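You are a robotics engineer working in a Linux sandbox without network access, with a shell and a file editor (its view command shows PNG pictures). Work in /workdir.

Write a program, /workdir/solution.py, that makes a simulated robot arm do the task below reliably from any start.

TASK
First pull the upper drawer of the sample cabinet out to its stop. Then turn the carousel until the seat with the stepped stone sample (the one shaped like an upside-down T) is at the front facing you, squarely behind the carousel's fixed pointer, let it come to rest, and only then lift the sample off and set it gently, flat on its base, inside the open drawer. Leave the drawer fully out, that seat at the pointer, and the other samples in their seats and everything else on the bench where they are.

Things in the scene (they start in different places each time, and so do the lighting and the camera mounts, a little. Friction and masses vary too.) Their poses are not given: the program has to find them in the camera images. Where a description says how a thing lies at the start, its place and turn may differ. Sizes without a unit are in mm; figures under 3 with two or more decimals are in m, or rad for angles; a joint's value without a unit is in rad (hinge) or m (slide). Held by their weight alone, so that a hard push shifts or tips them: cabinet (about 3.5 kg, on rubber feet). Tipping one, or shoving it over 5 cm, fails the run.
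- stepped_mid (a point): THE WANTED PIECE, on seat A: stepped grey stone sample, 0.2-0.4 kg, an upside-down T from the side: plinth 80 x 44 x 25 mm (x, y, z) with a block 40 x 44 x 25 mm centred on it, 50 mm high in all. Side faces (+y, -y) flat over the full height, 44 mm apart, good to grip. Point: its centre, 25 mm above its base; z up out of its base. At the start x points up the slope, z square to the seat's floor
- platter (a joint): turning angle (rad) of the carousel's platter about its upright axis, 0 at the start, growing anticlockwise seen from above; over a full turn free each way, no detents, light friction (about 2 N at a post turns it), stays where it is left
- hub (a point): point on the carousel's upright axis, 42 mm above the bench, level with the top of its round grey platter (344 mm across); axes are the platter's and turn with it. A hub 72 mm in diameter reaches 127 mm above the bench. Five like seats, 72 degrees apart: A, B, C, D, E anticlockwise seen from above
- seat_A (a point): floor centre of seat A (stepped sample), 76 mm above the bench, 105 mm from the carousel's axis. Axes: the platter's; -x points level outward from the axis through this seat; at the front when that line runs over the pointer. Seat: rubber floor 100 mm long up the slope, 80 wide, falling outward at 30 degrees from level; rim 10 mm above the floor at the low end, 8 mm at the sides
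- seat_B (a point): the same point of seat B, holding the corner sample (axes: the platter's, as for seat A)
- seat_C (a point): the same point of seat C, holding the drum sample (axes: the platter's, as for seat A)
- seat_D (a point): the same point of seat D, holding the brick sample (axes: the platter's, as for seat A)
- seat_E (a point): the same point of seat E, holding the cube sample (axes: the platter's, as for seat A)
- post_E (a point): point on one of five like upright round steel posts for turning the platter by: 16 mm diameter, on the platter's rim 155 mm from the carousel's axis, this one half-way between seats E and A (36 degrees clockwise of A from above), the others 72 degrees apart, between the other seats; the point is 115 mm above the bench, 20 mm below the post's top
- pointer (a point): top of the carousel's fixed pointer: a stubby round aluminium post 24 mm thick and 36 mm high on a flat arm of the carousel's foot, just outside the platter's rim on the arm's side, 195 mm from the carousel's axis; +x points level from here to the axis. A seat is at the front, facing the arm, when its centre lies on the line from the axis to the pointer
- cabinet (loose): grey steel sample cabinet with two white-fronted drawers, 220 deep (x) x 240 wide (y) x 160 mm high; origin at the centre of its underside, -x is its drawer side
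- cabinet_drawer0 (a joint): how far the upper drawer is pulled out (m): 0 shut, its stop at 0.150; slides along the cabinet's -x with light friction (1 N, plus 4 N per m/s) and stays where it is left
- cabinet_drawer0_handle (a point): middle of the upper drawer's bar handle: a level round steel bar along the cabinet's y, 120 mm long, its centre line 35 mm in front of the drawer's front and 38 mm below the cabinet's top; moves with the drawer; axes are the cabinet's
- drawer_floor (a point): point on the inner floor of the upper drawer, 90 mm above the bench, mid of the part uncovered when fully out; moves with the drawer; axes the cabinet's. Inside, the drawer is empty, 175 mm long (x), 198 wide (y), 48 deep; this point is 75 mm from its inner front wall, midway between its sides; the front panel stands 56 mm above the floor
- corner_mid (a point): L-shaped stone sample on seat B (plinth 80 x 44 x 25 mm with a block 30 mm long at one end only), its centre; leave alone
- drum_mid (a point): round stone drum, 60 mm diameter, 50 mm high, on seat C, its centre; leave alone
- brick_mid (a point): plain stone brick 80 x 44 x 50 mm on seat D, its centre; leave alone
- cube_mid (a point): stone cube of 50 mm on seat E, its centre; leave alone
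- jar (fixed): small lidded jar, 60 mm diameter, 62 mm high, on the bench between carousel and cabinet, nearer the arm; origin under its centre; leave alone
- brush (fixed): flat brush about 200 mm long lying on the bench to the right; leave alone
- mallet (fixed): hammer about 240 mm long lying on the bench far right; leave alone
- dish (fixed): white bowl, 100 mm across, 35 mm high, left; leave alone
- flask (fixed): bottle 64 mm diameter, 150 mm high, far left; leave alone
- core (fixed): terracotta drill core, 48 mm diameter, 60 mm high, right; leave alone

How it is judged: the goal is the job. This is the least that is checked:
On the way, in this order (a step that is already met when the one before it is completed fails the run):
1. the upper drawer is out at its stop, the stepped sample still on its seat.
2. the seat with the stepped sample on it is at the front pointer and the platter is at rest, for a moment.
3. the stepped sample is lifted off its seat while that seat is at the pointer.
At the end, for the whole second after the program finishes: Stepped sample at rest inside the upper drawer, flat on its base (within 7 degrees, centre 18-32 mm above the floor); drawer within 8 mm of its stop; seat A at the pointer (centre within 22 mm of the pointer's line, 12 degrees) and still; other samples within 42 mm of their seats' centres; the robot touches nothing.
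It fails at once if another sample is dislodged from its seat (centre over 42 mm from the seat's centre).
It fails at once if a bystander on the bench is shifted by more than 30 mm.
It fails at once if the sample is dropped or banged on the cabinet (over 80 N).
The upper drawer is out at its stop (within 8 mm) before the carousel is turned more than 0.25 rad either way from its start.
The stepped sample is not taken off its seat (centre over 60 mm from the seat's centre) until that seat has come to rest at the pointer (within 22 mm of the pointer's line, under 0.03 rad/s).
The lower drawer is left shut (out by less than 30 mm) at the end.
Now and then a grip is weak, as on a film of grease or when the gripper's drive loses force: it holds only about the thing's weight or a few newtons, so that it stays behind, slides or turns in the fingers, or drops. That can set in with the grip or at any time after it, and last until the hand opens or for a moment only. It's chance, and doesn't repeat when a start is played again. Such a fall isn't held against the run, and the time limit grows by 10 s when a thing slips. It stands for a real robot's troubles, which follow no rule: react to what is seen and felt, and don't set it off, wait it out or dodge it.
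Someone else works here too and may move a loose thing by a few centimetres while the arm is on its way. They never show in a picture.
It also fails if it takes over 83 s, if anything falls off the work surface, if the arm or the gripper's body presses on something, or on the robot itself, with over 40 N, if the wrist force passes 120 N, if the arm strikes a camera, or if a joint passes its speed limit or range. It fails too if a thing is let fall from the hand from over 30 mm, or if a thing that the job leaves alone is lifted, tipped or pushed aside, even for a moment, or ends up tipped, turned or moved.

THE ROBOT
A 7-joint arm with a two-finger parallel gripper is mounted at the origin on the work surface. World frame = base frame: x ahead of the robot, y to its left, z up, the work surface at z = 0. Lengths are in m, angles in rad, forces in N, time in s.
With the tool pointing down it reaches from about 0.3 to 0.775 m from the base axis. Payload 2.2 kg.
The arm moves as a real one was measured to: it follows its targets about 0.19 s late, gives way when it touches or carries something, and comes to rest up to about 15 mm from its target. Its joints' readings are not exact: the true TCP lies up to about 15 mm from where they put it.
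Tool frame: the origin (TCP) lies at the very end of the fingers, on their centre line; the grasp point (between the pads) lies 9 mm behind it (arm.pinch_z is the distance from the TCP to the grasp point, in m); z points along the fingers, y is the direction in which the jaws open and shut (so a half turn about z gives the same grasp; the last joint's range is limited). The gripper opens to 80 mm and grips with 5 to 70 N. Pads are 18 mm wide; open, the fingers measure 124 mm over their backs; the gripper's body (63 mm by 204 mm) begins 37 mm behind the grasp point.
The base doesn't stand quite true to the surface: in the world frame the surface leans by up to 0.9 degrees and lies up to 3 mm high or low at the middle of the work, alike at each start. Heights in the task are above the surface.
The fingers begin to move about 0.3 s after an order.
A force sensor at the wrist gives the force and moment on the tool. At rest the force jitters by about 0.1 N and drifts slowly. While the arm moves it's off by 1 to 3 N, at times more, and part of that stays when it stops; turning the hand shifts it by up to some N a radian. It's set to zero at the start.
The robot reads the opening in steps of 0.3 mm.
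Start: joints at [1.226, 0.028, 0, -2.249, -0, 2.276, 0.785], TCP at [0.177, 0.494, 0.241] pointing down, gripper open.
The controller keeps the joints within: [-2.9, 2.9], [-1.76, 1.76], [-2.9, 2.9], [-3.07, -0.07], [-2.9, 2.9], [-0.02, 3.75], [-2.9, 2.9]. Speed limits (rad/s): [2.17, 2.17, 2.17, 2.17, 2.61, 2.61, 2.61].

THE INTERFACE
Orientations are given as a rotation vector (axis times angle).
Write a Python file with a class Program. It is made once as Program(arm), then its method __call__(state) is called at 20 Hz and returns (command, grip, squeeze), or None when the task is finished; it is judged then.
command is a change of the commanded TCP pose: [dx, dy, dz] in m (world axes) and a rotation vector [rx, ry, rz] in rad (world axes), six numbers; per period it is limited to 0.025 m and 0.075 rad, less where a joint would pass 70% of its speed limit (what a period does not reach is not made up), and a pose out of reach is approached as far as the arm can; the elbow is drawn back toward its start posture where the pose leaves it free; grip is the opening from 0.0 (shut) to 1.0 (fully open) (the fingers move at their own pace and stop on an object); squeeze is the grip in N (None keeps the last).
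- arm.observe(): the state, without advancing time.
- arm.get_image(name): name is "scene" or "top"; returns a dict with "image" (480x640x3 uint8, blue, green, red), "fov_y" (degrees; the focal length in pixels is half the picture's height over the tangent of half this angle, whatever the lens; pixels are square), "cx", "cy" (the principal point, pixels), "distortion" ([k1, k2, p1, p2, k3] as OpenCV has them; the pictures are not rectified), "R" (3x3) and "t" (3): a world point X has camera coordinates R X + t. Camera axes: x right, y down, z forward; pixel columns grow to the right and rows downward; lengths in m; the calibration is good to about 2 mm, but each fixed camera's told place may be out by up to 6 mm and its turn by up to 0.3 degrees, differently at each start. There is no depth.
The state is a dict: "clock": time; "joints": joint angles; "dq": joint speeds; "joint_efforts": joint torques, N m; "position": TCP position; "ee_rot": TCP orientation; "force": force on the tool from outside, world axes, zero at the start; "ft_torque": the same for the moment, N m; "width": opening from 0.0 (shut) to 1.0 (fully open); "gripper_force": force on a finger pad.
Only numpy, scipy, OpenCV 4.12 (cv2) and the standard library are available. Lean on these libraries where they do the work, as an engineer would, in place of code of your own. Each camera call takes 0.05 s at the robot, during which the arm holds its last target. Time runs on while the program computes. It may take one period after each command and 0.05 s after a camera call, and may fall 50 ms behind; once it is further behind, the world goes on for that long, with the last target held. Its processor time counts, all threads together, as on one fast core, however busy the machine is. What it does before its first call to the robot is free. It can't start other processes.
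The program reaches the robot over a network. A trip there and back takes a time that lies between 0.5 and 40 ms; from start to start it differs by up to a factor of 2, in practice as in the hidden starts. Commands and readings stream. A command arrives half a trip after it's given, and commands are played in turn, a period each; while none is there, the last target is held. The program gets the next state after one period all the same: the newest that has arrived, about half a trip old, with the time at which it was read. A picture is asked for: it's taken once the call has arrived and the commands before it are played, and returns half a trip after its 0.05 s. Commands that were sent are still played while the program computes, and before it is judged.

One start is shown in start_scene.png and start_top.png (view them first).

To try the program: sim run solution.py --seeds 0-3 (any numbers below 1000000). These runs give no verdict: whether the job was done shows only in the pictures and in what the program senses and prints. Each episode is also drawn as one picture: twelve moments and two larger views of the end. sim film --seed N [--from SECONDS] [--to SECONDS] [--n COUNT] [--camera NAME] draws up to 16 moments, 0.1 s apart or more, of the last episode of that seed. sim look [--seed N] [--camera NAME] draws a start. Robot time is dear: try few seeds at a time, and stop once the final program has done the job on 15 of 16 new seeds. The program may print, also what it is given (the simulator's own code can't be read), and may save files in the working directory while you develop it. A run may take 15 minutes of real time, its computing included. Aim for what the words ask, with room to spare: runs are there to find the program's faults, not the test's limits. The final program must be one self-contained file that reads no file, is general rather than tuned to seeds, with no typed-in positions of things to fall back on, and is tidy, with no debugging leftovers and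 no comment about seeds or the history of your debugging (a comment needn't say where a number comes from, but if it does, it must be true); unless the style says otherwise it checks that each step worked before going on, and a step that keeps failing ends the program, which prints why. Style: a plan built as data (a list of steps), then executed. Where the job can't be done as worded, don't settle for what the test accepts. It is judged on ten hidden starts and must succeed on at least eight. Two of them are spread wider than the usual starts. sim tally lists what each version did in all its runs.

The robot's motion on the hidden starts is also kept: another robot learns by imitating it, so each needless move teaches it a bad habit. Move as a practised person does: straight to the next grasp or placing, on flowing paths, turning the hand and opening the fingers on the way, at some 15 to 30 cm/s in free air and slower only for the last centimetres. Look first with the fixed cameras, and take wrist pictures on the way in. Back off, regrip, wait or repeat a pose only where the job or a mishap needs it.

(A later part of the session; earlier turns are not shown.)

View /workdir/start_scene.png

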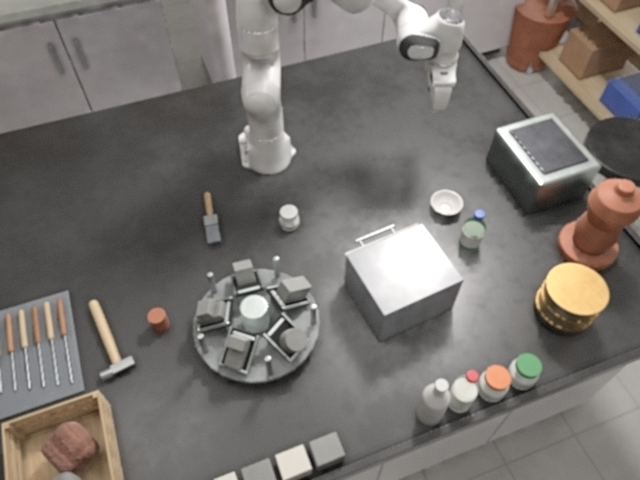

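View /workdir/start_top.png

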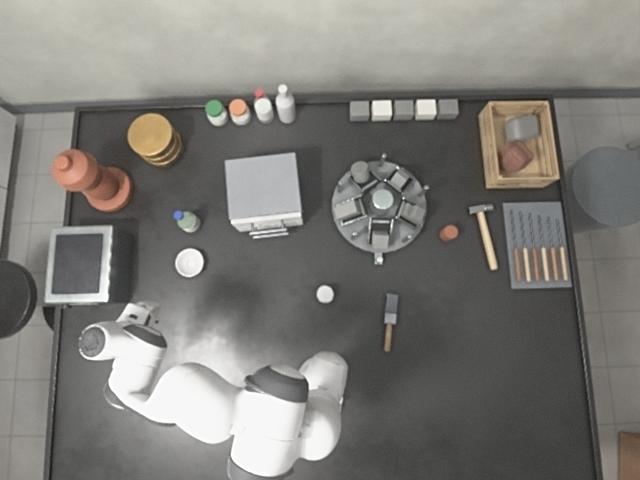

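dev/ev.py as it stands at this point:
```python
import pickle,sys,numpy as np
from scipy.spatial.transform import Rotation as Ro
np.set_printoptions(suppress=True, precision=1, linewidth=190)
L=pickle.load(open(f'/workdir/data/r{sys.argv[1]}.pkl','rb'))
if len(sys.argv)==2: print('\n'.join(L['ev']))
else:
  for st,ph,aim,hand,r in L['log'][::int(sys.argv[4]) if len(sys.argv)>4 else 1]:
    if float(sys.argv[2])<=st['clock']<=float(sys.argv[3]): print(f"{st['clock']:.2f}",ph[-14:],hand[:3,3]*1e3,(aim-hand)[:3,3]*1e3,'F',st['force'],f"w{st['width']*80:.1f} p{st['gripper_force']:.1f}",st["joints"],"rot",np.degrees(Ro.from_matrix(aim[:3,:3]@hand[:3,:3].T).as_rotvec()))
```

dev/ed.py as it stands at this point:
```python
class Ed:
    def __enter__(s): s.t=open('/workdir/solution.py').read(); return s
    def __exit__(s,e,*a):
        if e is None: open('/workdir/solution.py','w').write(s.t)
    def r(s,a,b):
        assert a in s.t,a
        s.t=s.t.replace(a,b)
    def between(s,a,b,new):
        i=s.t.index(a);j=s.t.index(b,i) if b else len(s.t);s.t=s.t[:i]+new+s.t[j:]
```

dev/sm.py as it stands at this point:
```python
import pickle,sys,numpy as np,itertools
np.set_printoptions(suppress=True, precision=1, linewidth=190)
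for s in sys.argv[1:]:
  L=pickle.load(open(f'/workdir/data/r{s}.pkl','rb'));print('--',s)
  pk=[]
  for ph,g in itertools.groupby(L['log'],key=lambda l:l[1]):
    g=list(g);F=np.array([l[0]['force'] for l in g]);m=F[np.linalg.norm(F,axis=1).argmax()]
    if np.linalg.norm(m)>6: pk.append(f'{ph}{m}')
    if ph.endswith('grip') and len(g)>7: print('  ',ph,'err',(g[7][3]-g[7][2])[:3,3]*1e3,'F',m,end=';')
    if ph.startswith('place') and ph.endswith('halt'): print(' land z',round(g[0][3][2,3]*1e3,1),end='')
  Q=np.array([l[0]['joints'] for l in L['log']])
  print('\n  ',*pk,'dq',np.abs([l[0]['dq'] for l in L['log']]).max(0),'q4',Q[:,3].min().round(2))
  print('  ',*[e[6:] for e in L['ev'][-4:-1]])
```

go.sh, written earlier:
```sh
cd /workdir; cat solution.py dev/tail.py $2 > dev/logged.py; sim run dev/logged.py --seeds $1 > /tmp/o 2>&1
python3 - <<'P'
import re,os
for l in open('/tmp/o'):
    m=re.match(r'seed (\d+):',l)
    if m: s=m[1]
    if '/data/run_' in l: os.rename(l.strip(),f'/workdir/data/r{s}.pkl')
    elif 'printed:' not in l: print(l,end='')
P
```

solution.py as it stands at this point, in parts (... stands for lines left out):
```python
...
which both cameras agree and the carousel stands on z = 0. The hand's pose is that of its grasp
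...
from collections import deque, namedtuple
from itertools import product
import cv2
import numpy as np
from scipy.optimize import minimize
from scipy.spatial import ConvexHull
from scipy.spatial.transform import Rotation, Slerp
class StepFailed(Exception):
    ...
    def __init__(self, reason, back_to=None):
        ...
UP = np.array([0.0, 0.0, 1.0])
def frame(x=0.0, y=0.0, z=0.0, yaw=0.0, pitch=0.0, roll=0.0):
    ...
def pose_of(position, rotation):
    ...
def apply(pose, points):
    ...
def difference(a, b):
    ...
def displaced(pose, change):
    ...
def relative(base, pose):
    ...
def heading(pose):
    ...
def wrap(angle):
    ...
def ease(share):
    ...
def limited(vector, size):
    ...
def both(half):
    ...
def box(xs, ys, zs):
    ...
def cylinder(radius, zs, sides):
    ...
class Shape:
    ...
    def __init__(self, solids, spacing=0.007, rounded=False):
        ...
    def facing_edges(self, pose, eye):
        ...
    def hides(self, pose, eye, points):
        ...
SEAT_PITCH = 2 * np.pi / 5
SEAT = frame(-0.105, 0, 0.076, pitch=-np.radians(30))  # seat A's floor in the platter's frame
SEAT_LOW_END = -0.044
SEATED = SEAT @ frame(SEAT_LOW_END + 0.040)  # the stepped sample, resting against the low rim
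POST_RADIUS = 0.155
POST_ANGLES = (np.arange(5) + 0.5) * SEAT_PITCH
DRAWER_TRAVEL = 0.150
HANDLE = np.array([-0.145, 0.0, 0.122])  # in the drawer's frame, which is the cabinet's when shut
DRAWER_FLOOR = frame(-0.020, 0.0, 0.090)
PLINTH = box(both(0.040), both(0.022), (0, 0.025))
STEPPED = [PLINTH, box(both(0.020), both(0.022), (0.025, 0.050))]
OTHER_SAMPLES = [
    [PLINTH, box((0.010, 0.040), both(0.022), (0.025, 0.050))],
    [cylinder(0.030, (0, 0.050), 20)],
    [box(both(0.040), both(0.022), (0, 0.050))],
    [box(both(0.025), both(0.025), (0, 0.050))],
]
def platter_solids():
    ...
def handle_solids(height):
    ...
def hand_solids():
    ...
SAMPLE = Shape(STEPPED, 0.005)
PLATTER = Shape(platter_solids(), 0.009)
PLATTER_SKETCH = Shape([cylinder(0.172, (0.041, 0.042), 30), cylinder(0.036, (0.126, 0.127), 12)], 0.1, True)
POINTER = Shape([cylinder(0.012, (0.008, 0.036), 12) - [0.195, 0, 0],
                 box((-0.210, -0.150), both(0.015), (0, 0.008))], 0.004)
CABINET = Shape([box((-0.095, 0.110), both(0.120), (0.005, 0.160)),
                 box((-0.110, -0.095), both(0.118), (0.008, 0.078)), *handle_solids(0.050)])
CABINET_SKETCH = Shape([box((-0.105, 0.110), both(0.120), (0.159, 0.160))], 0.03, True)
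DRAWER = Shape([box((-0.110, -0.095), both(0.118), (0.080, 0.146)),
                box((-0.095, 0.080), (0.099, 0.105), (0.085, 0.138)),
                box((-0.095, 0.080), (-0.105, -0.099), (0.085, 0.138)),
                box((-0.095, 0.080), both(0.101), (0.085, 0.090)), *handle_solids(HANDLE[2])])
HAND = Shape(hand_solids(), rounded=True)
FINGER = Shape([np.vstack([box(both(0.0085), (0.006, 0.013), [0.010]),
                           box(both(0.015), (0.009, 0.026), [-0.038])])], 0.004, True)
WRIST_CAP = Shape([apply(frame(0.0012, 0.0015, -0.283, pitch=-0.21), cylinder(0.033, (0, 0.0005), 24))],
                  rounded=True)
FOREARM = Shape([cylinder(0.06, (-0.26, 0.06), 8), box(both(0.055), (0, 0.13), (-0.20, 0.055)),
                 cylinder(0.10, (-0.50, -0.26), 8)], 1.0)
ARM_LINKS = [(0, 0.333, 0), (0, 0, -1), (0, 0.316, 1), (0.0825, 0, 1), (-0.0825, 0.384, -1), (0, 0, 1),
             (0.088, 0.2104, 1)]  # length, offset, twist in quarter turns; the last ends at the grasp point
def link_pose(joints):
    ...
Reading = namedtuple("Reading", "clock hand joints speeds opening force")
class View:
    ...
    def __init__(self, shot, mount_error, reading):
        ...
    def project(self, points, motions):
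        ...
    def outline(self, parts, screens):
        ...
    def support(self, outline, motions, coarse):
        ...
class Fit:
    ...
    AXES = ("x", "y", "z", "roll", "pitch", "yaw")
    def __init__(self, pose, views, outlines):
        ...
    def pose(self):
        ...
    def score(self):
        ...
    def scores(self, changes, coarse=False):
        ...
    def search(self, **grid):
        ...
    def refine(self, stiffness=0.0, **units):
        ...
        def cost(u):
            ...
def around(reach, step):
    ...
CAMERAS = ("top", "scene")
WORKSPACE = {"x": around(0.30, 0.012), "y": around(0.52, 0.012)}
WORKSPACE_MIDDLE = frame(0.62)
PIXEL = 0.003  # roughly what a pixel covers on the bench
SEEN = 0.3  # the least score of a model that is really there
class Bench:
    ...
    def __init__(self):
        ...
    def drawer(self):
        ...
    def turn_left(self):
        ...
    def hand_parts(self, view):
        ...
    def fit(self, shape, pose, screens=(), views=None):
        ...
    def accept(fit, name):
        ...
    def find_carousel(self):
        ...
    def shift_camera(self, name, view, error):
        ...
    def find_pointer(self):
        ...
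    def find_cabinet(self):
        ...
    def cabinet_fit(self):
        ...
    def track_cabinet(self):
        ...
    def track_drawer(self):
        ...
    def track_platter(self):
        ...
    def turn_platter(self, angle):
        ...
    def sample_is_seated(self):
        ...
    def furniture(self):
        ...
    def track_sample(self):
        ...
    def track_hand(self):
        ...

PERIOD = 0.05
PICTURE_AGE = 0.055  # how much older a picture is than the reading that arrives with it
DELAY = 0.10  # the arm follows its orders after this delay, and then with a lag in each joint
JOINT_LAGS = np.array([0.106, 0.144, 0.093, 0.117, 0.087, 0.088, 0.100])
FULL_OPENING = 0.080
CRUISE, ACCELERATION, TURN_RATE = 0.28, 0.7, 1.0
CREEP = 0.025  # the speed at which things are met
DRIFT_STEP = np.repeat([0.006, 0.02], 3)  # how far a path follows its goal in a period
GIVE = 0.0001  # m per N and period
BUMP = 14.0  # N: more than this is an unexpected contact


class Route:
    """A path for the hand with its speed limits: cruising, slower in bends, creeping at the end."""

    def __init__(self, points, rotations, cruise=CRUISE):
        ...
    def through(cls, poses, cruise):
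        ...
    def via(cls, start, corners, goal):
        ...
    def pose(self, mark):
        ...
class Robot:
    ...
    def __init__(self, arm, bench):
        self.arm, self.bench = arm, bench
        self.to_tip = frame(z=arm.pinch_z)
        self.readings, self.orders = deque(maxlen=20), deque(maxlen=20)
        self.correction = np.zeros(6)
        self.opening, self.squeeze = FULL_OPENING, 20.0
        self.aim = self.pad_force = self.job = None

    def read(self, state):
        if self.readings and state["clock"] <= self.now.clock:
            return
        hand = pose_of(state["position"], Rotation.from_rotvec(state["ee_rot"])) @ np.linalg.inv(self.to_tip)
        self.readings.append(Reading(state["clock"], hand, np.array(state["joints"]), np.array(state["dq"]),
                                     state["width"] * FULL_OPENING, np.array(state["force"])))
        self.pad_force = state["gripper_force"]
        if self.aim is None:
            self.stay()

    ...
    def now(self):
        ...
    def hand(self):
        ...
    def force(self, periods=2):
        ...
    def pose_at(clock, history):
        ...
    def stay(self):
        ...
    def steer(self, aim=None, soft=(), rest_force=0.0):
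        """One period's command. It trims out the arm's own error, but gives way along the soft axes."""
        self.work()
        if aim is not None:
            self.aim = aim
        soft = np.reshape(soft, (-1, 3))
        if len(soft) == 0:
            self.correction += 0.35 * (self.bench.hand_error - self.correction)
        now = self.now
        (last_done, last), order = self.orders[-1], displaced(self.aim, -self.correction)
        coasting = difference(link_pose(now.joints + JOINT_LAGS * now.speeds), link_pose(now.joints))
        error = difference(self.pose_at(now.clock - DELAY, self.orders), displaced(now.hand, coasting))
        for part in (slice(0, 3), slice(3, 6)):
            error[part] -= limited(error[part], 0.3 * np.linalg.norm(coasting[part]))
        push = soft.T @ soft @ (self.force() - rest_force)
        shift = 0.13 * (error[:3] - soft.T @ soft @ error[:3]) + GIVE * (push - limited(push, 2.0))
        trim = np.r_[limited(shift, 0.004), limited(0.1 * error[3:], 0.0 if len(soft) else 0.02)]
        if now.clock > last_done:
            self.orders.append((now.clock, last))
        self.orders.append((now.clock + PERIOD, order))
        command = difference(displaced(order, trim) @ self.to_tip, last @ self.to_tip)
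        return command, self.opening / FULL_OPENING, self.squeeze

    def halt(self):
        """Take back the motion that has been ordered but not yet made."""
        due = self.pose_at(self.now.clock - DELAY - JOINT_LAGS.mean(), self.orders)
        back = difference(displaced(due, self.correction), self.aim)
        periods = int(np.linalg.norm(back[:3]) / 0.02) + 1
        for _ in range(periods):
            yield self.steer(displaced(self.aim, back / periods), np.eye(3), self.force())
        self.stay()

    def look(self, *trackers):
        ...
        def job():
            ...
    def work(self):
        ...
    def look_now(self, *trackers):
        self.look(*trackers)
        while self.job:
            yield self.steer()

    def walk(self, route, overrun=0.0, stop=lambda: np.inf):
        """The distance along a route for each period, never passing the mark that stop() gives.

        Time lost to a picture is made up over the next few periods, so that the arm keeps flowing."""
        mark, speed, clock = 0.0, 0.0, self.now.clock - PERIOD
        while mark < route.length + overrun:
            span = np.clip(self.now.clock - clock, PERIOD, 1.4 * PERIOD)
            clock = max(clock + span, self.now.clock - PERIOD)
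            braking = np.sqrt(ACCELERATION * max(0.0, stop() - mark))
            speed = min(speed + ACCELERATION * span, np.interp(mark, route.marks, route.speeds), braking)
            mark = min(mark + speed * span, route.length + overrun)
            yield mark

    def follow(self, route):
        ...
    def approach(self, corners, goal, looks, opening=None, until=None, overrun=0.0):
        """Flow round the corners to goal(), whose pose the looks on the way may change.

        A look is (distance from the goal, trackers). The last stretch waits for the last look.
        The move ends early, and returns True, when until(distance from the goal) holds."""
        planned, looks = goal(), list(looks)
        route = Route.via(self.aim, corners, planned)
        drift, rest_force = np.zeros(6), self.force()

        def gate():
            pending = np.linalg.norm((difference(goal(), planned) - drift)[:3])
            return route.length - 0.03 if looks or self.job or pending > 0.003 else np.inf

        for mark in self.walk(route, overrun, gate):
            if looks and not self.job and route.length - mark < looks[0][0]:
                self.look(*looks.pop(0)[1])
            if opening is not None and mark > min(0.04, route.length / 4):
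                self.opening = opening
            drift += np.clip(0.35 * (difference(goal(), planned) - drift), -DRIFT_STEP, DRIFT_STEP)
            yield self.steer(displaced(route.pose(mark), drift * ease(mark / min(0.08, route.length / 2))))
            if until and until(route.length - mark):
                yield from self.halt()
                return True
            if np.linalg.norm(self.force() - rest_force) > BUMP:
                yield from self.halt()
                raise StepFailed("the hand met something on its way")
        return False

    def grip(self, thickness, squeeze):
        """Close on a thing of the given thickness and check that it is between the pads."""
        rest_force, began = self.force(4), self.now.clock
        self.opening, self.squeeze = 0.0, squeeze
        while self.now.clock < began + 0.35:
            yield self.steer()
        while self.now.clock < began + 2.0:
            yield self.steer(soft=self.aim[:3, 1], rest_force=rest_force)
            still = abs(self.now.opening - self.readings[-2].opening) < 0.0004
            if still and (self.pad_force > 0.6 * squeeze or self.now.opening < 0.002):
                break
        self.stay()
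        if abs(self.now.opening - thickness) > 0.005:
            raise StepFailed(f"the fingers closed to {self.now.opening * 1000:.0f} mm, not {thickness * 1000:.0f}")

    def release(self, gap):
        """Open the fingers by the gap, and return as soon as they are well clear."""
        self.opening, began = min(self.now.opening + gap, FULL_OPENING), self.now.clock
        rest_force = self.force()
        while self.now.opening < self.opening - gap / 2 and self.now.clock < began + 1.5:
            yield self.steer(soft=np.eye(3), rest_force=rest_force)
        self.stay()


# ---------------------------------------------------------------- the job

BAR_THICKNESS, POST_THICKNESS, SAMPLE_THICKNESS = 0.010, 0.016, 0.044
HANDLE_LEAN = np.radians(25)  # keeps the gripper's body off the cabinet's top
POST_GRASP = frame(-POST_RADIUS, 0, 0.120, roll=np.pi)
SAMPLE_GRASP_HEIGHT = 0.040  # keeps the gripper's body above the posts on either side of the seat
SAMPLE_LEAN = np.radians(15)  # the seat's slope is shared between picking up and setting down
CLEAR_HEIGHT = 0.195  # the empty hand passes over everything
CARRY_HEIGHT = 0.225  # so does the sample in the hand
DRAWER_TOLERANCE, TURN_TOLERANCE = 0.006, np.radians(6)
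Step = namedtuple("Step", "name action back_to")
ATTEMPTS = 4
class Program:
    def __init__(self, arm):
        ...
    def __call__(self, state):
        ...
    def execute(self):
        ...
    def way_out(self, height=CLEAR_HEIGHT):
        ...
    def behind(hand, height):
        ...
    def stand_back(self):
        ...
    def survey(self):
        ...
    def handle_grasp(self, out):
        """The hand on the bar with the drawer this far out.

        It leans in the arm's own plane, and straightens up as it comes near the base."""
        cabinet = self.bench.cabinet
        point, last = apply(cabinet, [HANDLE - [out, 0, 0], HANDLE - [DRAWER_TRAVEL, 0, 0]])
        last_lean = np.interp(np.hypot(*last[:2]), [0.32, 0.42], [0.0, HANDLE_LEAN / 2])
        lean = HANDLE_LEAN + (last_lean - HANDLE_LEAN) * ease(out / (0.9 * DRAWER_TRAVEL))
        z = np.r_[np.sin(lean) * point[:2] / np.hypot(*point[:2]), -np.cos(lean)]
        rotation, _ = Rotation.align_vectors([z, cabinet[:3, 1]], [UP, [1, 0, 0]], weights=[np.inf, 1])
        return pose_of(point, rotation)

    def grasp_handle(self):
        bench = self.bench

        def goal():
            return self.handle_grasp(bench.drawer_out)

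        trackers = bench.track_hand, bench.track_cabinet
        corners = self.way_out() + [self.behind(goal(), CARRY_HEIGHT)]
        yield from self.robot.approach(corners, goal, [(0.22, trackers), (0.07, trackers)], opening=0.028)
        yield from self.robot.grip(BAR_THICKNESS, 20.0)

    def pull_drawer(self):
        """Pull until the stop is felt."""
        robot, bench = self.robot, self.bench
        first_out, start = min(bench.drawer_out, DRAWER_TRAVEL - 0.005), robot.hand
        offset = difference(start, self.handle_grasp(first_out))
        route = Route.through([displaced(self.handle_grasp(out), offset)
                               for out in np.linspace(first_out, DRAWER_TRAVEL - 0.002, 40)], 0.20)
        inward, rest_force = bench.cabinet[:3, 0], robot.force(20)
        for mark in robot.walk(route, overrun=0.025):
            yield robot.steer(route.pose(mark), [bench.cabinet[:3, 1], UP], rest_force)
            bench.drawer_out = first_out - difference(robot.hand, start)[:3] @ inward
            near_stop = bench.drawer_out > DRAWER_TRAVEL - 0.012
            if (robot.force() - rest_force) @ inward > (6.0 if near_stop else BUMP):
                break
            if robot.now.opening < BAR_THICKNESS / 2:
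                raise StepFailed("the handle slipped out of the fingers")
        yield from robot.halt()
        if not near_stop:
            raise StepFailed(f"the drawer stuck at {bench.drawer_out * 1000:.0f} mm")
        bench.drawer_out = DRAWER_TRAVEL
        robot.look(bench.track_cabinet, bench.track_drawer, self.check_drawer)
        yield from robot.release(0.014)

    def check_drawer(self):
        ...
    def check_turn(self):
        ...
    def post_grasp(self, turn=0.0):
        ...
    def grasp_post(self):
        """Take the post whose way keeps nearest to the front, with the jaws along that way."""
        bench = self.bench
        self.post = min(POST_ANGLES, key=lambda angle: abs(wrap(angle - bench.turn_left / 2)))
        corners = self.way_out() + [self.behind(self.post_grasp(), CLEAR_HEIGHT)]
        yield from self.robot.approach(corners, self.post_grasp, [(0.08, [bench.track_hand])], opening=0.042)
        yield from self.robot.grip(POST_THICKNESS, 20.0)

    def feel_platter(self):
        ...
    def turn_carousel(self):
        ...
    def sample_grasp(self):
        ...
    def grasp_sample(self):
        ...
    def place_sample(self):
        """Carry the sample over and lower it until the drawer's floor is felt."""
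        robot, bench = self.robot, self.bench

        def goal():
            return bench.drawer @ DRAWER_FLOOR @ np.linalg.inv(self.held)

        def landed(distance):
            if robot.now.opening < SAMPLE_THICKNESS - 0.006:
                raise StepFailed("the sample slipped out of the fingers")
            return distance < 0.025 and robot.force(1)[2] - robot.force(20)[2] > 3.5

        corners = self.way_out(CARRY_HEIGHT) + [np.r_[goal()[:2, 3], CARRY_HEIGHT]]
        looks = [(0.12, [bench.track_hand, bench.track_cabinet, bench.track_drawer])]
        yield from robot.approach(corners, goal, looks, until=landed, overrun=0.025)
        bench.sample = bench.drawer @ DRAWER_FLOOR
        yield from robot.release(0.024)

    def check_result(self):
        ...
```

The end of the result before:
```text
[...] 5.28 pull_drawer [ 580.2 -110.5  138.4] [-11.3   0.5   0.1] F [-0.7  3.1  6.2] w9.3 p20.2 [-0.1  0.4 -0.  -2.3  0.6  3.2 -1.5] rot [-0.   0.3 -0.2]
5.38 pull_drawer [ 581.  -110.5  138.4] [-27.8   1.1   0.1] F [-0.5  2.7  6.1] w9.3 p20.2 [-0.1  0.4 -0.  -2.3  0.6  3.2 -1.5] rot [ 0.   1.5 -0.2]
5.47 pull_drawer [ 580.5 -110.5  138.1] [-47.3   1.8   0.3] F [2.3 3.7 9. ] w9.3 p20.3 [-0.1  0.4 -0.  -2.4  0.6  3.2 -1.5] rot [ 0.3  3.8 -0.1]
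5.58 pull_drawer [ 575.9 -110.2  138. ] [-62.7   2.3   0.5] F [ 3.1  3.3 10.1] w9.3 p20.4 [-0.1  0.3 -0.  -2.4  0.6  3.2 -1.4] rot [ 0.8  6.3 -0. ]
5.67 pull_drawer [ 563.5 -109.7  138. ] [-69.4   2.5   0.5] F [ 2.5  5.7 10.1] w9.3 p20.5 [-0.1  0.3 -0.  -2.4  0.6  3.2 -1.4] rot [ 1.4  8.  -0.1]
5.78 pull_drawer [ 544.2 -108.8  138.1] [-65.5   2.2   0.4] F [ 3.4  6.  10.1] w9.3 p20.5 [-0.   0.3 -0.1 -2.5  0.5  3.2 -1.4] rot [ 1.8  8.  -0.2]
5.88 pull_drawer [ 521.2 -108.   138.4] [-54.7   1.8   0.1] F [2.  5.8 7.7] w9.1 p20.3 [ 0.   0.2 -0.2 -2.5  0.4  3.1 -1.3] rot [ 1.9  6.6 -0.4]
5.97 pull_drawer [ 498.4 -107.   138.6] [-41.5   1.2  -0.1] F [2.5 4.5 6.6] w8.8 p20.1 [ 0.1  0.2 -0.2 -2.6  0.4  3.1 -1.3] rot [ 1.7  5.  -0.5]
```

```bash
cd /workdir; for s in 8 9 10 11; do python3 dev/ev.py $s | grep -B1 track_drawer | grep -v '^--'|cut -c1-70| paste - -; echo; done; python3 dev/ev.py 10 | grep ==; python3 dev/ev.py 9 14 19.5 3
```

```text
 6.95 track_cabinet [ 730.  -110.1    3.    -2.6] [('cabinet', 0.93)] 	 6.95 track_drawer 149.3 [('drawer', 0.88)] 7ms
16.68 track_cabinet [ 729.6 -108.4    3.    -2.2] [('cabinet', 0.95)] 	16.68 track_drawer 149.2 [('drawer', 0.79)] 8ms
19.81 track_cabinet [ 729.9 -108.4    3.    -2.1] [('cabinet', 0.97)] 	19.81 track_drawer 146.8 [('drawer', 0.76)] 8ms

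 6.71 track_cabinet [636.6 162.    2.8   7. ] [('cabinet', 0.8)] 37ms	 6.71 track_drawer 15.5 [('drawer', 0.82)] 7ms
11.31 track_cabinet [632.6 161.    2.8   7.3] [('cabinet', 0.89)] 21ms	11.31 track_drawer 150.3 [('drawer', 0.71)] 11ms
21.80 track_cabinet [633.  161.2   2.8   7.3] [('cabinet', 0.91)] 16ms	21.80 track_drawer 150.0 [('drawer', 0.71)] 8ms
25.08 track_cabinet [633.1 160.9   2.8   7.4] [('cabinet', 0.92)] 23ms	25.08 track_drawer 150.4 [('drawer', 0.73)] 8ms

 7.62 track_cabinet [ 669.4 -276.5    0.     6. ] [('cabinet', 0.96)] 	 7.62 track_drawer 150.8 [('drawer', 0.8)] 6ms
18.87 track_cabinet [ 669.7 -276.5    0.     5.9] [('cabinet', 0.99)] 	18.87 track_drawer 150.6 [('drawer', 0.8)] 4ms
22.24 track_cabinet [ 669.8 -276.7    0.     5.9] [('cabinet', 1.01)] 	22.24 track_drawer 147.5 [('drawer', 0.77)] 11ms

 7.04 track_cabinet [ 633.3 -131.9    2.2   -6.2] [('cabinet', 0.9)] 2	 7.04 track_drawer 1.5 [('drawer', 0.68)] 4ms
11.43 track_cabinet [ 633.7 -131.7    2.2   -6.2] [('cabinet', 0.89)] 	11.43 track_drawer 150.3 [('drawer', 0.7)] 8ms
21.93 track_cabinet [ 633.9 -131.9    2.2   -6.1] [('cabinet', 0.91)] 	21.93 track_drawer 150.6 [('drawer', 0.7)] 10ms
25.29 track_cabinet [ 634.1 -132.     2.2   -6.1] [('cabinet', 0.98)] 	25.29 track_drawer 147.5 [('drawer', 0.7)] 6ms

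 0.00 == survey/look_now hand [178.2 494.2 250.8  70.2] F [0. 0. 0.] w 80.0 pad 0.0
 0.74 == grasp_handle/approach hand [176.7 490.9 251.4  70.2] F [ 0.1  0.  -0.1] w 80.0 pad 0.0
 4.95 == grasp_handle/grip hand [ 508.8 -264.1  150.7   90.8] F [ 0.4  0.1 -0.6] w 27.9 pad 0.0
 5.55 == pull_drawer hand [ 523.8 -283.3  130.5   90.7] F [-10.2   5.9   8.9] w 10.3 pad 20.0
 7.35 == pull_drawer/halt hand [ 374.  -298.9  130.3   95.3] F [ 6.5  0.9 -1.3] w 10.3 pad 20.0
 7.40 == pull_drawer/release hand [ 374.  -298.9  130.3   95.4] F [ 7.6  1.  -2. ] w 10.3 pad 20.0
 7.92 == grasp_post/approach hand [ 369.1 -300.5  128.9   95.2] F [1.  0.8 0.8] w 21.4 pad 1.1
10.86 == grasp_post/grip hand [472.9 122.5 127.4  30.8] F [-0.  -0.  -0.5] w 42.0 pad 0.0
11.56 == turn_carousel hand [476.  122.3 122.7  30.9] F [-4.4 -1.8  7.9] w 15.6 pad 20.0
13.36 == turn_carousel/release hand [489.2 300.5 122.9 -40.2] F [ 0.5 -1.7  0.8] w 15.6 pad 20.0
13.86 == grasp_sample/approach hand [493.9 309.  122.3 -42.7] F [ 0.5 -0.  -0.2] w 30.4 pad 0.0
15.68 == grasp_sample/grip hand [473.8 214.8 118.4  -4.7] F [-0.   0.1  0.2] w 69.9 pad 0.0
16.38 == place_sample/approach hand [480.5 217.2 111.8  -4. ] F [-1.9 -0.1  1.7] w 43.5 pad 39.8
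20.27 == place_sample/approach/halt hand [ 502.5 -291.4  129.2    6.7] F [-0.2  0.8  1.3] w 43.5 pad 39.8
20.32 == place_sample/release hand [ 503.  -291.3  129.4    6.7] F [-0.3  0.2  0.1] w 43.5 pad 39.8
20.82 == check_result/follow hand [ 505.6 -291.6  129.7    6.6] F [0.  0.1 0.1] w 58.3 pad 0.0
22.02 == check_result/look_now hand [ 506.5 -291.6  231.2    6.8] F [ 0.2 -0.  -0.6] w 67.4 pad 0.0
22.49 ==  hand [ 506.4 -291.6  236.5    6.7] F [0.2 0.2 0. ] w 67.4 pad 0.0
14.14 _post/approach [ 356.1 -248.6  180.6] [ 12.2 -26.4 -26.6] F [-0.6 -1.2  0.1] w42.0 p0.0 [ 0.6 -0.3 -1.3 -2.6 -0.3  2.5  0.3] rot [-3.   1.3 -2.1]
14.29 _post/approach [ 358.8 -254.8  168.5] [  9.5 -20.3 -30.2] F [-0.5 -1.  -0.7] w42.0 p0.0 [ 0.8 -0.2 -1.5 -2.6 -0.3  2.5  0.2] rot [-3.   0.4 -1. ]
14.44 _post/approach [ 360.6 -260.1  158.4] [  7.7 -14.9 -28.9] F [-0.4 -0.4 -0.4] w42.0 p0.0 [ 1.  -0.1 -1.7 -2.6 -0.2  2.5  0.2] rot [-1.8 -0.3 -1. ]
14.59 _post/approach [ 362.9 -269.1  152.9] [  5.5  -5.9 -29.5] F [-0.1 -0.9  0.4] w42.0 p0.0 [ 1.2 -0.2 -1.8 -2.5 -0.3  2.6  0.3] rot [ 0.3 -0.9 -1.1]
14.74 _post/approach [ 362.1 -276.   144. ] [  6.2   0.9 -24. ] F [-0.4 -0.8 -0.1] w42.0 p0.0 [ 1.2 -0.2 -2.  -2.5 -0.4  2.6  0.3] rot [ 1.3 -1.2 -0.7]
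14.89 rasp_post/grip [ 360.7 -277.9  132.1] [  7.7   2.9 -12.1] F [-0.6 -0.6 -0.2] w42.0 p0.0 [ 1.3 -0.3 -2.  -2.5 -0.5  2.6  0.4] rot [ 0.9 -1.1 -0.4]
15.04 rasp_post/grip [ 361.5 -277.   124.2] [ 6.9  2.  -4.2] F [-0.6 -0.3 -0.5] w42.0 p0.0 [ 1.3 -0.3 -2.  -2.5 -0.6  2.6  0.4] rot [ 0.1 -0.7 -0.2]
15.19 rasp_post/grip [ 364.6 -276.4  121.7] [ 3.7  1.3 -1.7] F [-0.6 -0.7 -0.2] w37.2 p0.0 [ 1.3 -0.3 -2.  -2.5 -0.6  2.6  0.5] rot [-0.2 -0.2 -0.2]
15.34 rasp_post/grip [ 366.8 -276.7  121. ] [ 1.6  1.6 -1. ] F [-0.6 -0.6 -0.5] w23.1 p0.0 [ 1.3 -0.3 -2.  -2.5 -0.6  2.6  0.5] rot [-0.1  0.  -0.2]
15.49 turn_carousel [ 367.4 -277.3  120.7] [-0.1  1.7  0. ] F [-3.1  0.1  3.4] w15.6 p20.0 [ 1.3 -0.3 -2.  -2.5 -0.6  2.6  0.5] rot [-0.  -0.  -0.6]
15.64 turn_carousel [ 367.5 -277.5  120.8] [-0.4 17.7 -0. ] F [-4.1 -0.3  1.9] w15.6 p20.0 [ 1.3 -0.3 -2.  -2.5 -0.6  2.6  0.5] rot [ 0.2  0.  -6.3]
15.79 turn_carousel [ 367.6 -274.8  120.7] [ 2.1 38.3  0.1] F [-6.5 -2.7  5.6] w15.6 p20.0 [ 1.3 -0.4 -2.  -2.5 -0.6  2.6  0.5] rot [  0.    0.2 -12.4]
15.94 turn_carousel [ 368.  -262.   120.6] [ 6.5 44.4  0.1] F [-10.5  -2.6  11. ] w15.6 p20.0 [ 1.3 -0.3 -2.  -2.5 -0.6  2.6  0.7] rot [ -0.1  -0.1 -13.5]
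16.09 turn_carousel [ 371.1 -237.6  120.7] [ 8.2 32.9  0.1] F [-2.  -3.2 -3.8] w15.6 p20.1 [ 1.3 -0.3 -1.9 -2.6 -0.6  2.6  0.8] rot [ -0.3  -0.1 -11. ]
16.24 turn_carousel [ 378.4 -211.4  120.9] [ 5.  15.5 -0.1] F [  9.2  -5.7 -18.1] w15.6 p19.9 [ 1.3 -0.3 -1.9 -2.6 -0.6  2.6  1. ] rot [-0.9  1.  -8. ]
16.39 turn_carousel [ 384.6 -197.5  120.8] [ 2.   7.7 -0. ] F [ 3.8 -3.9 -5.4] w15.6 p19.9 [ 1.3 -0.3 -1.9 -2.6 -0.6  2.7  1.1] rot [-0.9  1.4 -5.8]
16.54 turn_carousel [ 388.  -191.5  120.6] [1.  5.9 0.2] F [-7.6  1.2 16.7] w15.6 p19.8 [ 1.3 -0.3 -1.9 -2.6 -0.6  2.7  1.2] rot [-0.1  0.9 -4.1]
16.69 rousel/release [ 391.5 -185.6  120.7] [-2.4  0.2  0. ] F [ 5.1 -3.6 -8.4] w15.6 p19.8 [ 1.4 -0.3 -1.9 -2.6 -0.6  2.7  1.2] rot [ 0.3  0.8 -1.8]
16.84 rousel/release [ 391.9 -184.9  120.7] [-2.9 -0.5  0. ] F [ 3.3 -4.2 -6.5] w15.6 p19.9 [ 1.4 -0.3 -1.9 -2.6 -0.6  2.7  1.2] rot [ 0.3  0.8 -0.7]
16.99 rousel/release [ 392.  -185.   120.4] [-2.9 -0.4  0.3] F [-0.9 -1.   0.1] w16.6 p0.0 [ 1.4 -0.3 -1.9 -2.6 -0.6  2.7  1.3] rot [ 0.6  0.7 -0.4]
17.14 ample/approach [ 390.9 -184.5  117.6] [-0.   0.   1.7] F [-1.  -0.5 -0.2] w29.4 p0.0 [ 1.4 -0.3 -2.  -2.6 -0.6  2.7  1.3] rot [-0.  0. -0.]
17.29 ample/approach [ 390.4 -183.3  115.4] [ 0.3 -0.8 19.7] F [-0.9 -1.  -0.6] w35.2 p0.0 [ 1.4 -0.3 -2.  -2.6 -0.6  2.7  1.3] rot [-0.1 -0.   0.1]
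17.44 ample/approach [ 393.3 -181.4  119.2] [-3.1 -5.3 39.6] F [-1.3 -0.8 -0.6] w35.5 p0.0 [ 1.4 -0.3 -1.9 -2.6 -0.6  2.7  1.3] rot [-0.4 -0.1  1.7]
17.59 ample/approach [ 398.4 -178.5  135.9] [ -9.9 -23.1  35.1] F [-0.4 -0.1 -0.4] w35.7 p0.0 [ 1.2 -0.3 -1.8 -2.6 -0.6  2.6  1.3] rot [-1.2 -1.1  6.2]
17.74 ample/approach [ 397.6 -187.1  154.2] [-11.8 -38.2  20.7] F [-0.4  0.4  0.5] w35.7 p0.0 [ 1.  -0.3 -1.6 -2.6 -0.6  2.6  1.2] rot [-0.8 -3.7 11.6]
17.96 ample/approach [ 387.5 -220.7  166.5] [ -4.  -29.    6.6] F [-0.2 -1.1  0.4] w51.3 p0.0 [ 0.9 -0.3 -1.5 -2.6 -0.6  2.6  1. ] rot [-0.1 -5.8 12. ]
18.18 ample/approach [ 382.6 -245.2  169.6] [  2.9 -28.5 -13.9] F [-1.7 -0.5 -0.5] w68.9 p0.0 [ 0.9 -0.3 -1.5 -2.6 -0.6  2.6  0.8] rot [-0.2 -6.4 13. ]
18.32 ample/approach [ 380.9 -264.4  166. ] [  9.1 -10.2 -28.8] F [-1.4 -0.4  1.2] w69.9 p0.0 [ 0.9 -0.4 -1.6 -2.6 -0.6  2.7  0.6] rot [ 0.6 -4.6  8.3]
18.48 ample/approach [ 380.8 -279.5  151.3] [ 12.2   5.4 -25.4] F [-1.2 -2.2 -0.1] w69.9 p0.0 [ 1.  -0.4 -1.8 -2.6 -0.7  2.8  0.5] rot [ 0.6 -2.1  3.2]
18.62 ample/approach [ 384.1 -276.5  133.5] [ 11.    2.7 -15.5] F [-0.9 -1.1 -0.8] w69.9 p0.0 [ 1.1 -0.4 -1.9 -2.6 -0.7  2.8  0.5] rot [-0.4 -1.2  1.1]
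18.77 ample/approach [ 389.2 -271.   121.8] [ 7.5 -2.7 -9.4] F [-0.6 -0.5 -0.2] w69.9 p0.0 [ 1.2 -0.5 -2.  -2.5 -0.7  2.8  0.5] rot [-0.7 -1.  -0.2]
18.93 sp_sample/grip [ 392.5 -270.7  115.5] [ 4.8 -2.8 -5.5] F [-0.5 -0.1 -0. ] w69.9 p0.0 [ 1.2 -0.5 -2.1 -2.5 -0.7  2.8  0.5] rot [-0.3 -0.9 -0.9]
19.07 sp_sample/grip [ 394.2 -272.7  111.8] [ 3.1 -0.8 -1.7] F [-0.3 -0.9 -0.3] w69.9 p0.0 [ 1.3 -0.5 -2.1 -2.5 -0.7  2.9  0.5] rot [ 0.  -0.8 -0.8]
19.23 sp_sample/grip [ 394.9 -273.8  110.4] [ 2.4  0.2 -0.3] F [-0.7 -0.8 -0.3] w69.9 p0.0 [ 1.3 -0.5 -2.1 -2.5 -0.7  2.9  0.5] rot [ 0.1 -0.7 -0.6]
19.38 sp_sample/grip [ 395.3 -274.3  110.2] [ 2.   0.7 -0.1] F [-0.3 -0.5 -0.2] w60.8 p0.0 [ 1.3 -0.5 -2.1 -2.5 -0.7  2.9  0.5] rot [ 0.1 -0.5 -0.4]
```

```bash
cd /workdir; PYTHONPATH=dev python3 - <<'E'
from ed import Ed
with Ed() as e:
    e.r("GIVE = 0.0001 ","GIVE = 0.00004 ")
    e.r("HANDLE_LEAN = np.radians(25)","HANDLE_LEAN = np.radians(13)")
    e.r("[0.32, 0.42], [0.0, HANDLE_LEAN / 2]","[0.33, 0.42], [0.0, 0.6 * HANDLE_LEAN]")
    e.r("        self.correction = np.zeros(6)\n","        self.correction, self.astray = np.zeros(6), 0.0\n")
    e.r("        shift = 0.13 * (error[:3] - soft.T @ soft @ error[:3]) + GIVE","""        error[:3] -= soft.T @ soft @ error[:3]
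        self.astray = np.linalg.norm(error[:3])
        shift = 0.16 * error[:3] + GIVE""")
    e.r('''so that the arm keeps flowing."""''','''so that the arm keeps flowing,
        but the pace drops when the arm falls behind."""''')
    e.r("""            speed = min(speed + ACCELERATION * span, np.interp(mark, route.marks, route.speeds), braking)
""","""            pace = np.interp(mark, route.marks, route.speeds) * np.interp(self.astray, [0.012, 0.030], [1.0, 0.1])
            speed = min(speed + ACCELERATION * span, pace, braking)
""")
    e.r("""        while mark < route.length + overrun:
""","""        deadline = clock + 5.0 + route.length / 0.1
        while mark < route.length + overrun:
            if clock > deadline:
                raise StepFailed("the arm can't get there")
""")
    e.r("""            return route.length - 0.03 if looks or self.job or pending > 0.003 else np.inf
""","""            unsure = looks or self.job or max(pending, self.astray) > 0.004
            return route.length - LAST_STRETCH if unsure and mark < route.length - LAST_STRETCH + 0.003 else np.inf
""")
    e.r("drift, rest_force = np.zeros(6), self.force()","mark, drift, rest_force = 0.0, np.zeros(6), self.force()")
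    e.r("CREEP = 0.025","LAST_STRETCH = 0.022  # is entered only when the hand is lined up\nCREEP = 0.025")
    e.between("        rest_force, began = self.force(4), self.now.clock","        self.stay()\n        if abs(self.now",'''        rest_force, began = self.force(4), self.now.clock
        self.opening, self.squeeze = 0.0, squeeze
        while self.now.clock < began + 2.0:
            closing = self.now.clock > began + 0.4
            yield self.steer(soft=self.aim[:3, 1] if closing else (), rest_force=rest_force)
            if np.linalg.norm(self.force() - rest_force) > 1.5 * BUMP:
                yield from self.halt()
                raise StepFailed("the fingers met something as they closed")
            still = abs(self.now.opening - self.readings[-2].opening) < 0.0004
            if closing and still and not self.job and (self.pad_force > 0.6 * squeeze or self.now.opening < 0.002):
                break
''')
    e.r('''not {thickness * 1000:.0f}")
''','''not {thickness * 1000:.0f}")
        if self.pad_force < 0.6 * squeeze:
            raise StepFailed(f"the grip is weak ({self.pad_force:.0f} N)")
''')
    e.between("    def release(","\n\n# -----",'''    def release(self, gap, soft=np.eye(3)):
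        """Open the fingers by the gap, and return as soon as they are well clear."""
        self.opening, began = min(self.now.opening + gap, FULL_OPENING), self.now.clock
        while self.now.opening < self.opening - gap / 2 and self.now.clock < began + 1.5:
            yield self.steer(soft=soft, rest_force=self.force())
        self.stay()
''')
    e.between("        trackers = bench.track_hand, bench.track_cabinet","    def pull_drawer",'''        trackers = bench.track_cabinet, bench.track_hand
        corners = self.way_out() + [self.behind(goal(), min(CARRY_HEIGHT, max(CLEAR_HEIGHT, robot.aim[2, 3])))]
        yield from robot.approach(corners, goal, [(0.18, trackers), (0.045, trackers)], opening=0.027)
        robot.look(bench.track_cabinet)
        yield from robot.grip(BAR_THICKNESS, 20.0)
        along, across, deep = np.abs(relative(goal(), robot.hand)[:3, 3])
        if along > 0.035 or deep > 0.008 or across > 0.02:
            raise StepFailed("the cabinet has moved")

''')
    e.r("    def grasp_handle(self):\n        bench = self.bench","    def grasp_handle(self):\n        robot, bench = self.robot, self.bench")
    e.r("""        first_out, start = min(bench.drawer_out, DRAWER_TRAVEL - 0.005), robot.hand
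""","""        start = robot.hand
        first_out = np.clip(HANDLE[0] - relative(bench.cabinet, start)[0, 3], 0.0, DRAWER_TRAVEL - 0.005)
""")
    e.r("robot.grip(POST_THICKNESS, 20.0)","robot.grip(POST_THICKNESS, 12.0)")
    e.r("""        bench.sample = bench.drawer @ DRAWER_FLOOR
        yield from robot.release(0.024)
""","""        bench.sample = bench.drawer @ DRAWER_FLOOR
        robot.aim = frame(*-0.002 * bench.cabinet[:3, 0]) @ robot.aim  # any drag is toward the drawer's stop
        yield from robot.release(0.024, soft=UP)
""")
E
bash dev/go.sh 9; grep -q Traceback /tmp/o || { bash dev/go.sh 11-15; python3 dev/sm.py 9 11 12 13 14 15; }
```

```text
seed 9: ran (25.75 s, 0.31 s of it while the program computed)
  peaks (forces smoothed over 0.04 s; joint_speed as a share of its limit): {'wrist_N': 28.35, 'joint_speed': 0.64}; upsets: ['cabinet was moved 22 mm at 3.5 s']
    3.5 s: could not grasp the handle: the hand met something on its way
    Done: the sample is in the open drawer and its seat is at the pointer.
seed 9 drawn, picture: /workdir/pics/film_24_9.png
1 run
seed 11: ran (23.82 s, 0.32 s of it while the program computed)
  peaks (forces smoothed over 0.04 s; joint_speed as a share of its limit): {'wrist_N': 12.13, 'joint_speed': 0.64}
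    Done: the sample is in the open drawer and its seat is at the pointer.
seed 12: ran (23.27 s, 0.3 s of it while the program computed)
  peaks (forces smoothed over 0.04 s; joint_speed as a share of its limit): {'wrist_N': 10.25, 'joint_speed': 0.63}
    Done: the sample is in the open drawer and its seat is at the pointer.
seed 13: ran (23.47 s, 0.32 s of it while the program computed)
  peaks (forces smoothed over 0.04 s; joint_speed as a share of its limit): {'wrist_N': 9.89, 'joint_speed': 0.63}; upsets: ['cabinet was moved 32 mm at 2.7 s']
    Done: the sample is in the open drawer and its seat is at the pointer.
seed 14: ran (23.45 s, 0.32 s of it while the program computed)
  peaks (forces smoothed over 0.04 s; joint_speed as a share of its limit): {'wrist_N': 12.77, 'joint_speed': 0.64}
    Done: the sample is in the open drawer and its seat is at the pointer.
seed 15: ran (45.11 s, 0.33 s of it while the program computed)
  peaks (forces smoothed over 0.04 s; joint_speed as a share of its limit): {'wrist_N': 11.61, 'joint_speed': 0.63}
    24.1 s: could not withdraw and check the result: the drawer is only 140 mm out
    Done: the sample is in the open drawer and its seat is at the pointer.
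seed 11 drawn, picture: /workdir/pics/film_29_11.png
seed 12 drawn, picture: /workdir/pics/film_29_12.png
seed 13 drawn, picture: /workdir/pics/film_29_13.png
seed 14 drawn, picture: /workdir/pics/film_29_14.png
seed 15 drawn, picture: /workdir/pics/film_29_15.png
5 run
-- 9
   grasp_handle/grip err [1.  0.7 1. ] F [0.9 0.3 0.8];   grasp_post/grip err [ 0.9 -0.6  3. ] F [-3.7 -1.5  3.2];   grasp_sample/grip err [0.7 1.  0.1] F [-1.1 -1.2 -2.8]; land z 133.0
   grasp_handle/approach/halt[-41.1  -3.9  46.6] stand_back/follow[-19.   -5.9  18.4] pull_drawer[2.9 1.2 6.5] pull_drawer/halt[12.9  2.7 -6.7] pull_drawer/release[11.4  1.6 -7.9] turn_carousel[-7.  -4.3  8.7] place_sample/approach/halt[-2.3  0.9  5.6] dq [0.7 0.8 0.5 0.5 1.2 0.7 1.7] q4 -2.93
   track_drawer 150.9 [('drawer', 0.8)] 8ms track_platter 1.2 [('platter', 0.77)] 26ms track_sample (array([463.7, 137.2,  92.9,   2.9]), array([-1.5, -2.6,  0. , -4.3]), array([0., 0., 1.])) [('stepped sample', 0.63)] 14ms
-- 11
   grasp_handle/grip err [1.  1.4 2.7] F [-16.4   2.9  11. ];   grasp_post/grip err [ 1.2  0.2 -0. ] F [ 2.7 -4.5 -0.2];   grasp_sample/grip err [ 2.  -0.8  0.4] F [-0.2  0.7 -0.7]; land z 128.7
   grasp_handle/grip[-16.4   2.9  11. ] pull_drawer[-9.9  1.8  8.2] pull_drawer/halt[ 7.8  1.4 -5.9] pull_drawer/release[ 8.1  0.6 -7.2] turn_carousel[-2.4 -6.5  5.5] place_sample/release[-1.3  0.5  6. ] dq [0.5 0.9 0.7 0.6 1.6 0.7 1.7] q4 -2.91
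   track_drawer 150.0 [('drawer', 0.72)] 6ms track_platter -0.7 [('platter', 0.76)] 19ms track_sample (array([ 468.5, -107.5,   92.4,   -7.6]), array([ 2.7,  6.5,  0. , -1.5]), array([0., 0., 1.])) [('stepped sample', 0.62)] 10ms
-- 12
   grasp_handle/grip err [0.3 1.3 4. ] F [-12.3  -1.    5. ];   grasp_post/grip err [1.  0.5 2.7] F [-3.   2.8  7.5];   grasp_sample/grip err [1.3 0.8 0.3] F [-2.  -1.7  0.3]; land z 128.7
   grasp_handle/grip[-12.3  -1.    5. ] pull_drawer[ 1.1 -6.6  7.4] grasp_post/grip[-3.   2.8  7.5] turn_carousel[-6.6 -2.8  7.8] turn_carousel/release[ 4.4 -4.2 -2.4] place_sample/approach[ 0.3  0.1 -6.1] place_sample/approach/halt[-2.4 -2.5  8.1] dq [0.6 0.8 0.5 0.6 1.1 0.6 1.6] q4 -2.85
   track_drawer 150.0 [('drawer', 0.71)] 7ms track_platter 1.3 [('platter', 0.8)] 16ms track_sample (array([478.4, 339.7,  91.1,  -6.8]), array([ 2.4, -2.8, -0. , -0. ]), array([0., 0., 1.])) [('stepped sample', 0.41)] 11ms
-- 13
   grasp_handle/grip err [-4.  -1.6  1.9] F [-0.9 -1.2  1.5];   grasp_post/grip err [ 2.7  0.1 -0.2] F [-0.3  1.2  2.4];   grasp_sample/grip err [1.  0.8 0.3] F [-0.4  1.5  1.6]; land z 127.9
   pull_drawer[ 2.4 -6.7  7.6] pull_drawer/halt[ 6.7 -1.9  0.6] pull_drawer/release[ 7.7 -2.1  0.4] turn_carousel[ 8.1 -4.6 -5.5] dq [0.4 0.8 0.4 0.8 0.9 0.8 1.6] q4 -2.65
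   track_drawer 150.0 [('drawer', 0.67)] 8ms track_platter 0.3 [('platter', 0.82)] 19ms track_sample (array([551.1, 291. ,  90. , -17.3]), array([-5.3,  4.4,  0. , -8.7]), array([0., 0., 1.])) [('stepped sample', 0.34)] 11ms
-- 14
   grasp_handle/grip err [1.2 2.  2.1] F [-1.   0.4  2. ];   grasp_post/grip err [1.  1.4 3.3] F [ 4.4 -3.9 -0.2];   grasp_sample/grip err [1.2 1.2 0.2] F [ 0.6  0.6 -0.4]; land z 127.9
   pull_drawer[ 8.2  2.7 -2.9] pull_drawer/halt[ 6.2  3.  -1.7] pull_drawer/release[ 5.6  2.8 -0.8] turn_carousel[10.3 -5.5 -5.6] turn_carousel/release[10.1 -5.8 -4.9] dq [0.5 0.7 0.4 0.8 1.1 0.6 1.7] q4 -2.61
   track_drawer 150.8 [('drawer', 0.86)] 14ms track_platter -0.9 [('platter', 0.78)] 17ms track_sample (array([580.7, 165. ,  92.7,   0.6]), array([ 3.7, -3.2,  0. , -3.3]), array([0., 0., 1.])) [('stepped sample', 0.56)] 14ms
-- 15
   grasp_handle/grip err [2.  1.3 2. ] F [-14.3   5.7   8.2];   grasp_post/grip err [ 1.4 -0.6 -0.4] F [-2.3 -1.2  4.2];   grasp_sample/grip err [ 1.1 -0.2  0.3] F [-0.6 -1.5  2.4]; land z 134.1   grasp_handle/grip err [ 0.3 -0.   2.4] F [-1.3  0.7  2.4];   grasp_post/grip err [ 1.8 -2.6  3.8] F [-3.9 -3.9  5.7];   grasp_sample/grip err [-0.6  2.5  3.4] F [-0.7  0.2  1.8]; land z 134.4
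   grasp_handle/grip[-14.3   5.7   8.2] pull_drawer[-5.7  3.   6. ] turn_carousel[ 5.3 -0.2 -5.1] pull_drawer[ 8.8  0.6 -1. ] pull_drawer/halt[8.9 1.2 0.6] pull_drawer/release[9.4 1.6 1.4] grasp_post/approach[ 5.2  0.4 -4.1] grasp_post/grip[-3.9 -3.9  5.7] dq [0.7 0.9 0.6 0.8 1.4 0.8 1.6] q4 -2.77
   track_drawer 148.2 [('drawer', 0.66)] 8ms track_platter 0.9 [('platter', 0.78)] 18ms track_sample (array([ 529. , -247.5,   94.9,   -2.4]), array([-0.1, -0. ,  0. ,  0.5]), array([0., 0., 1.])) [('stepped sample', 0.63)] 12ms
```

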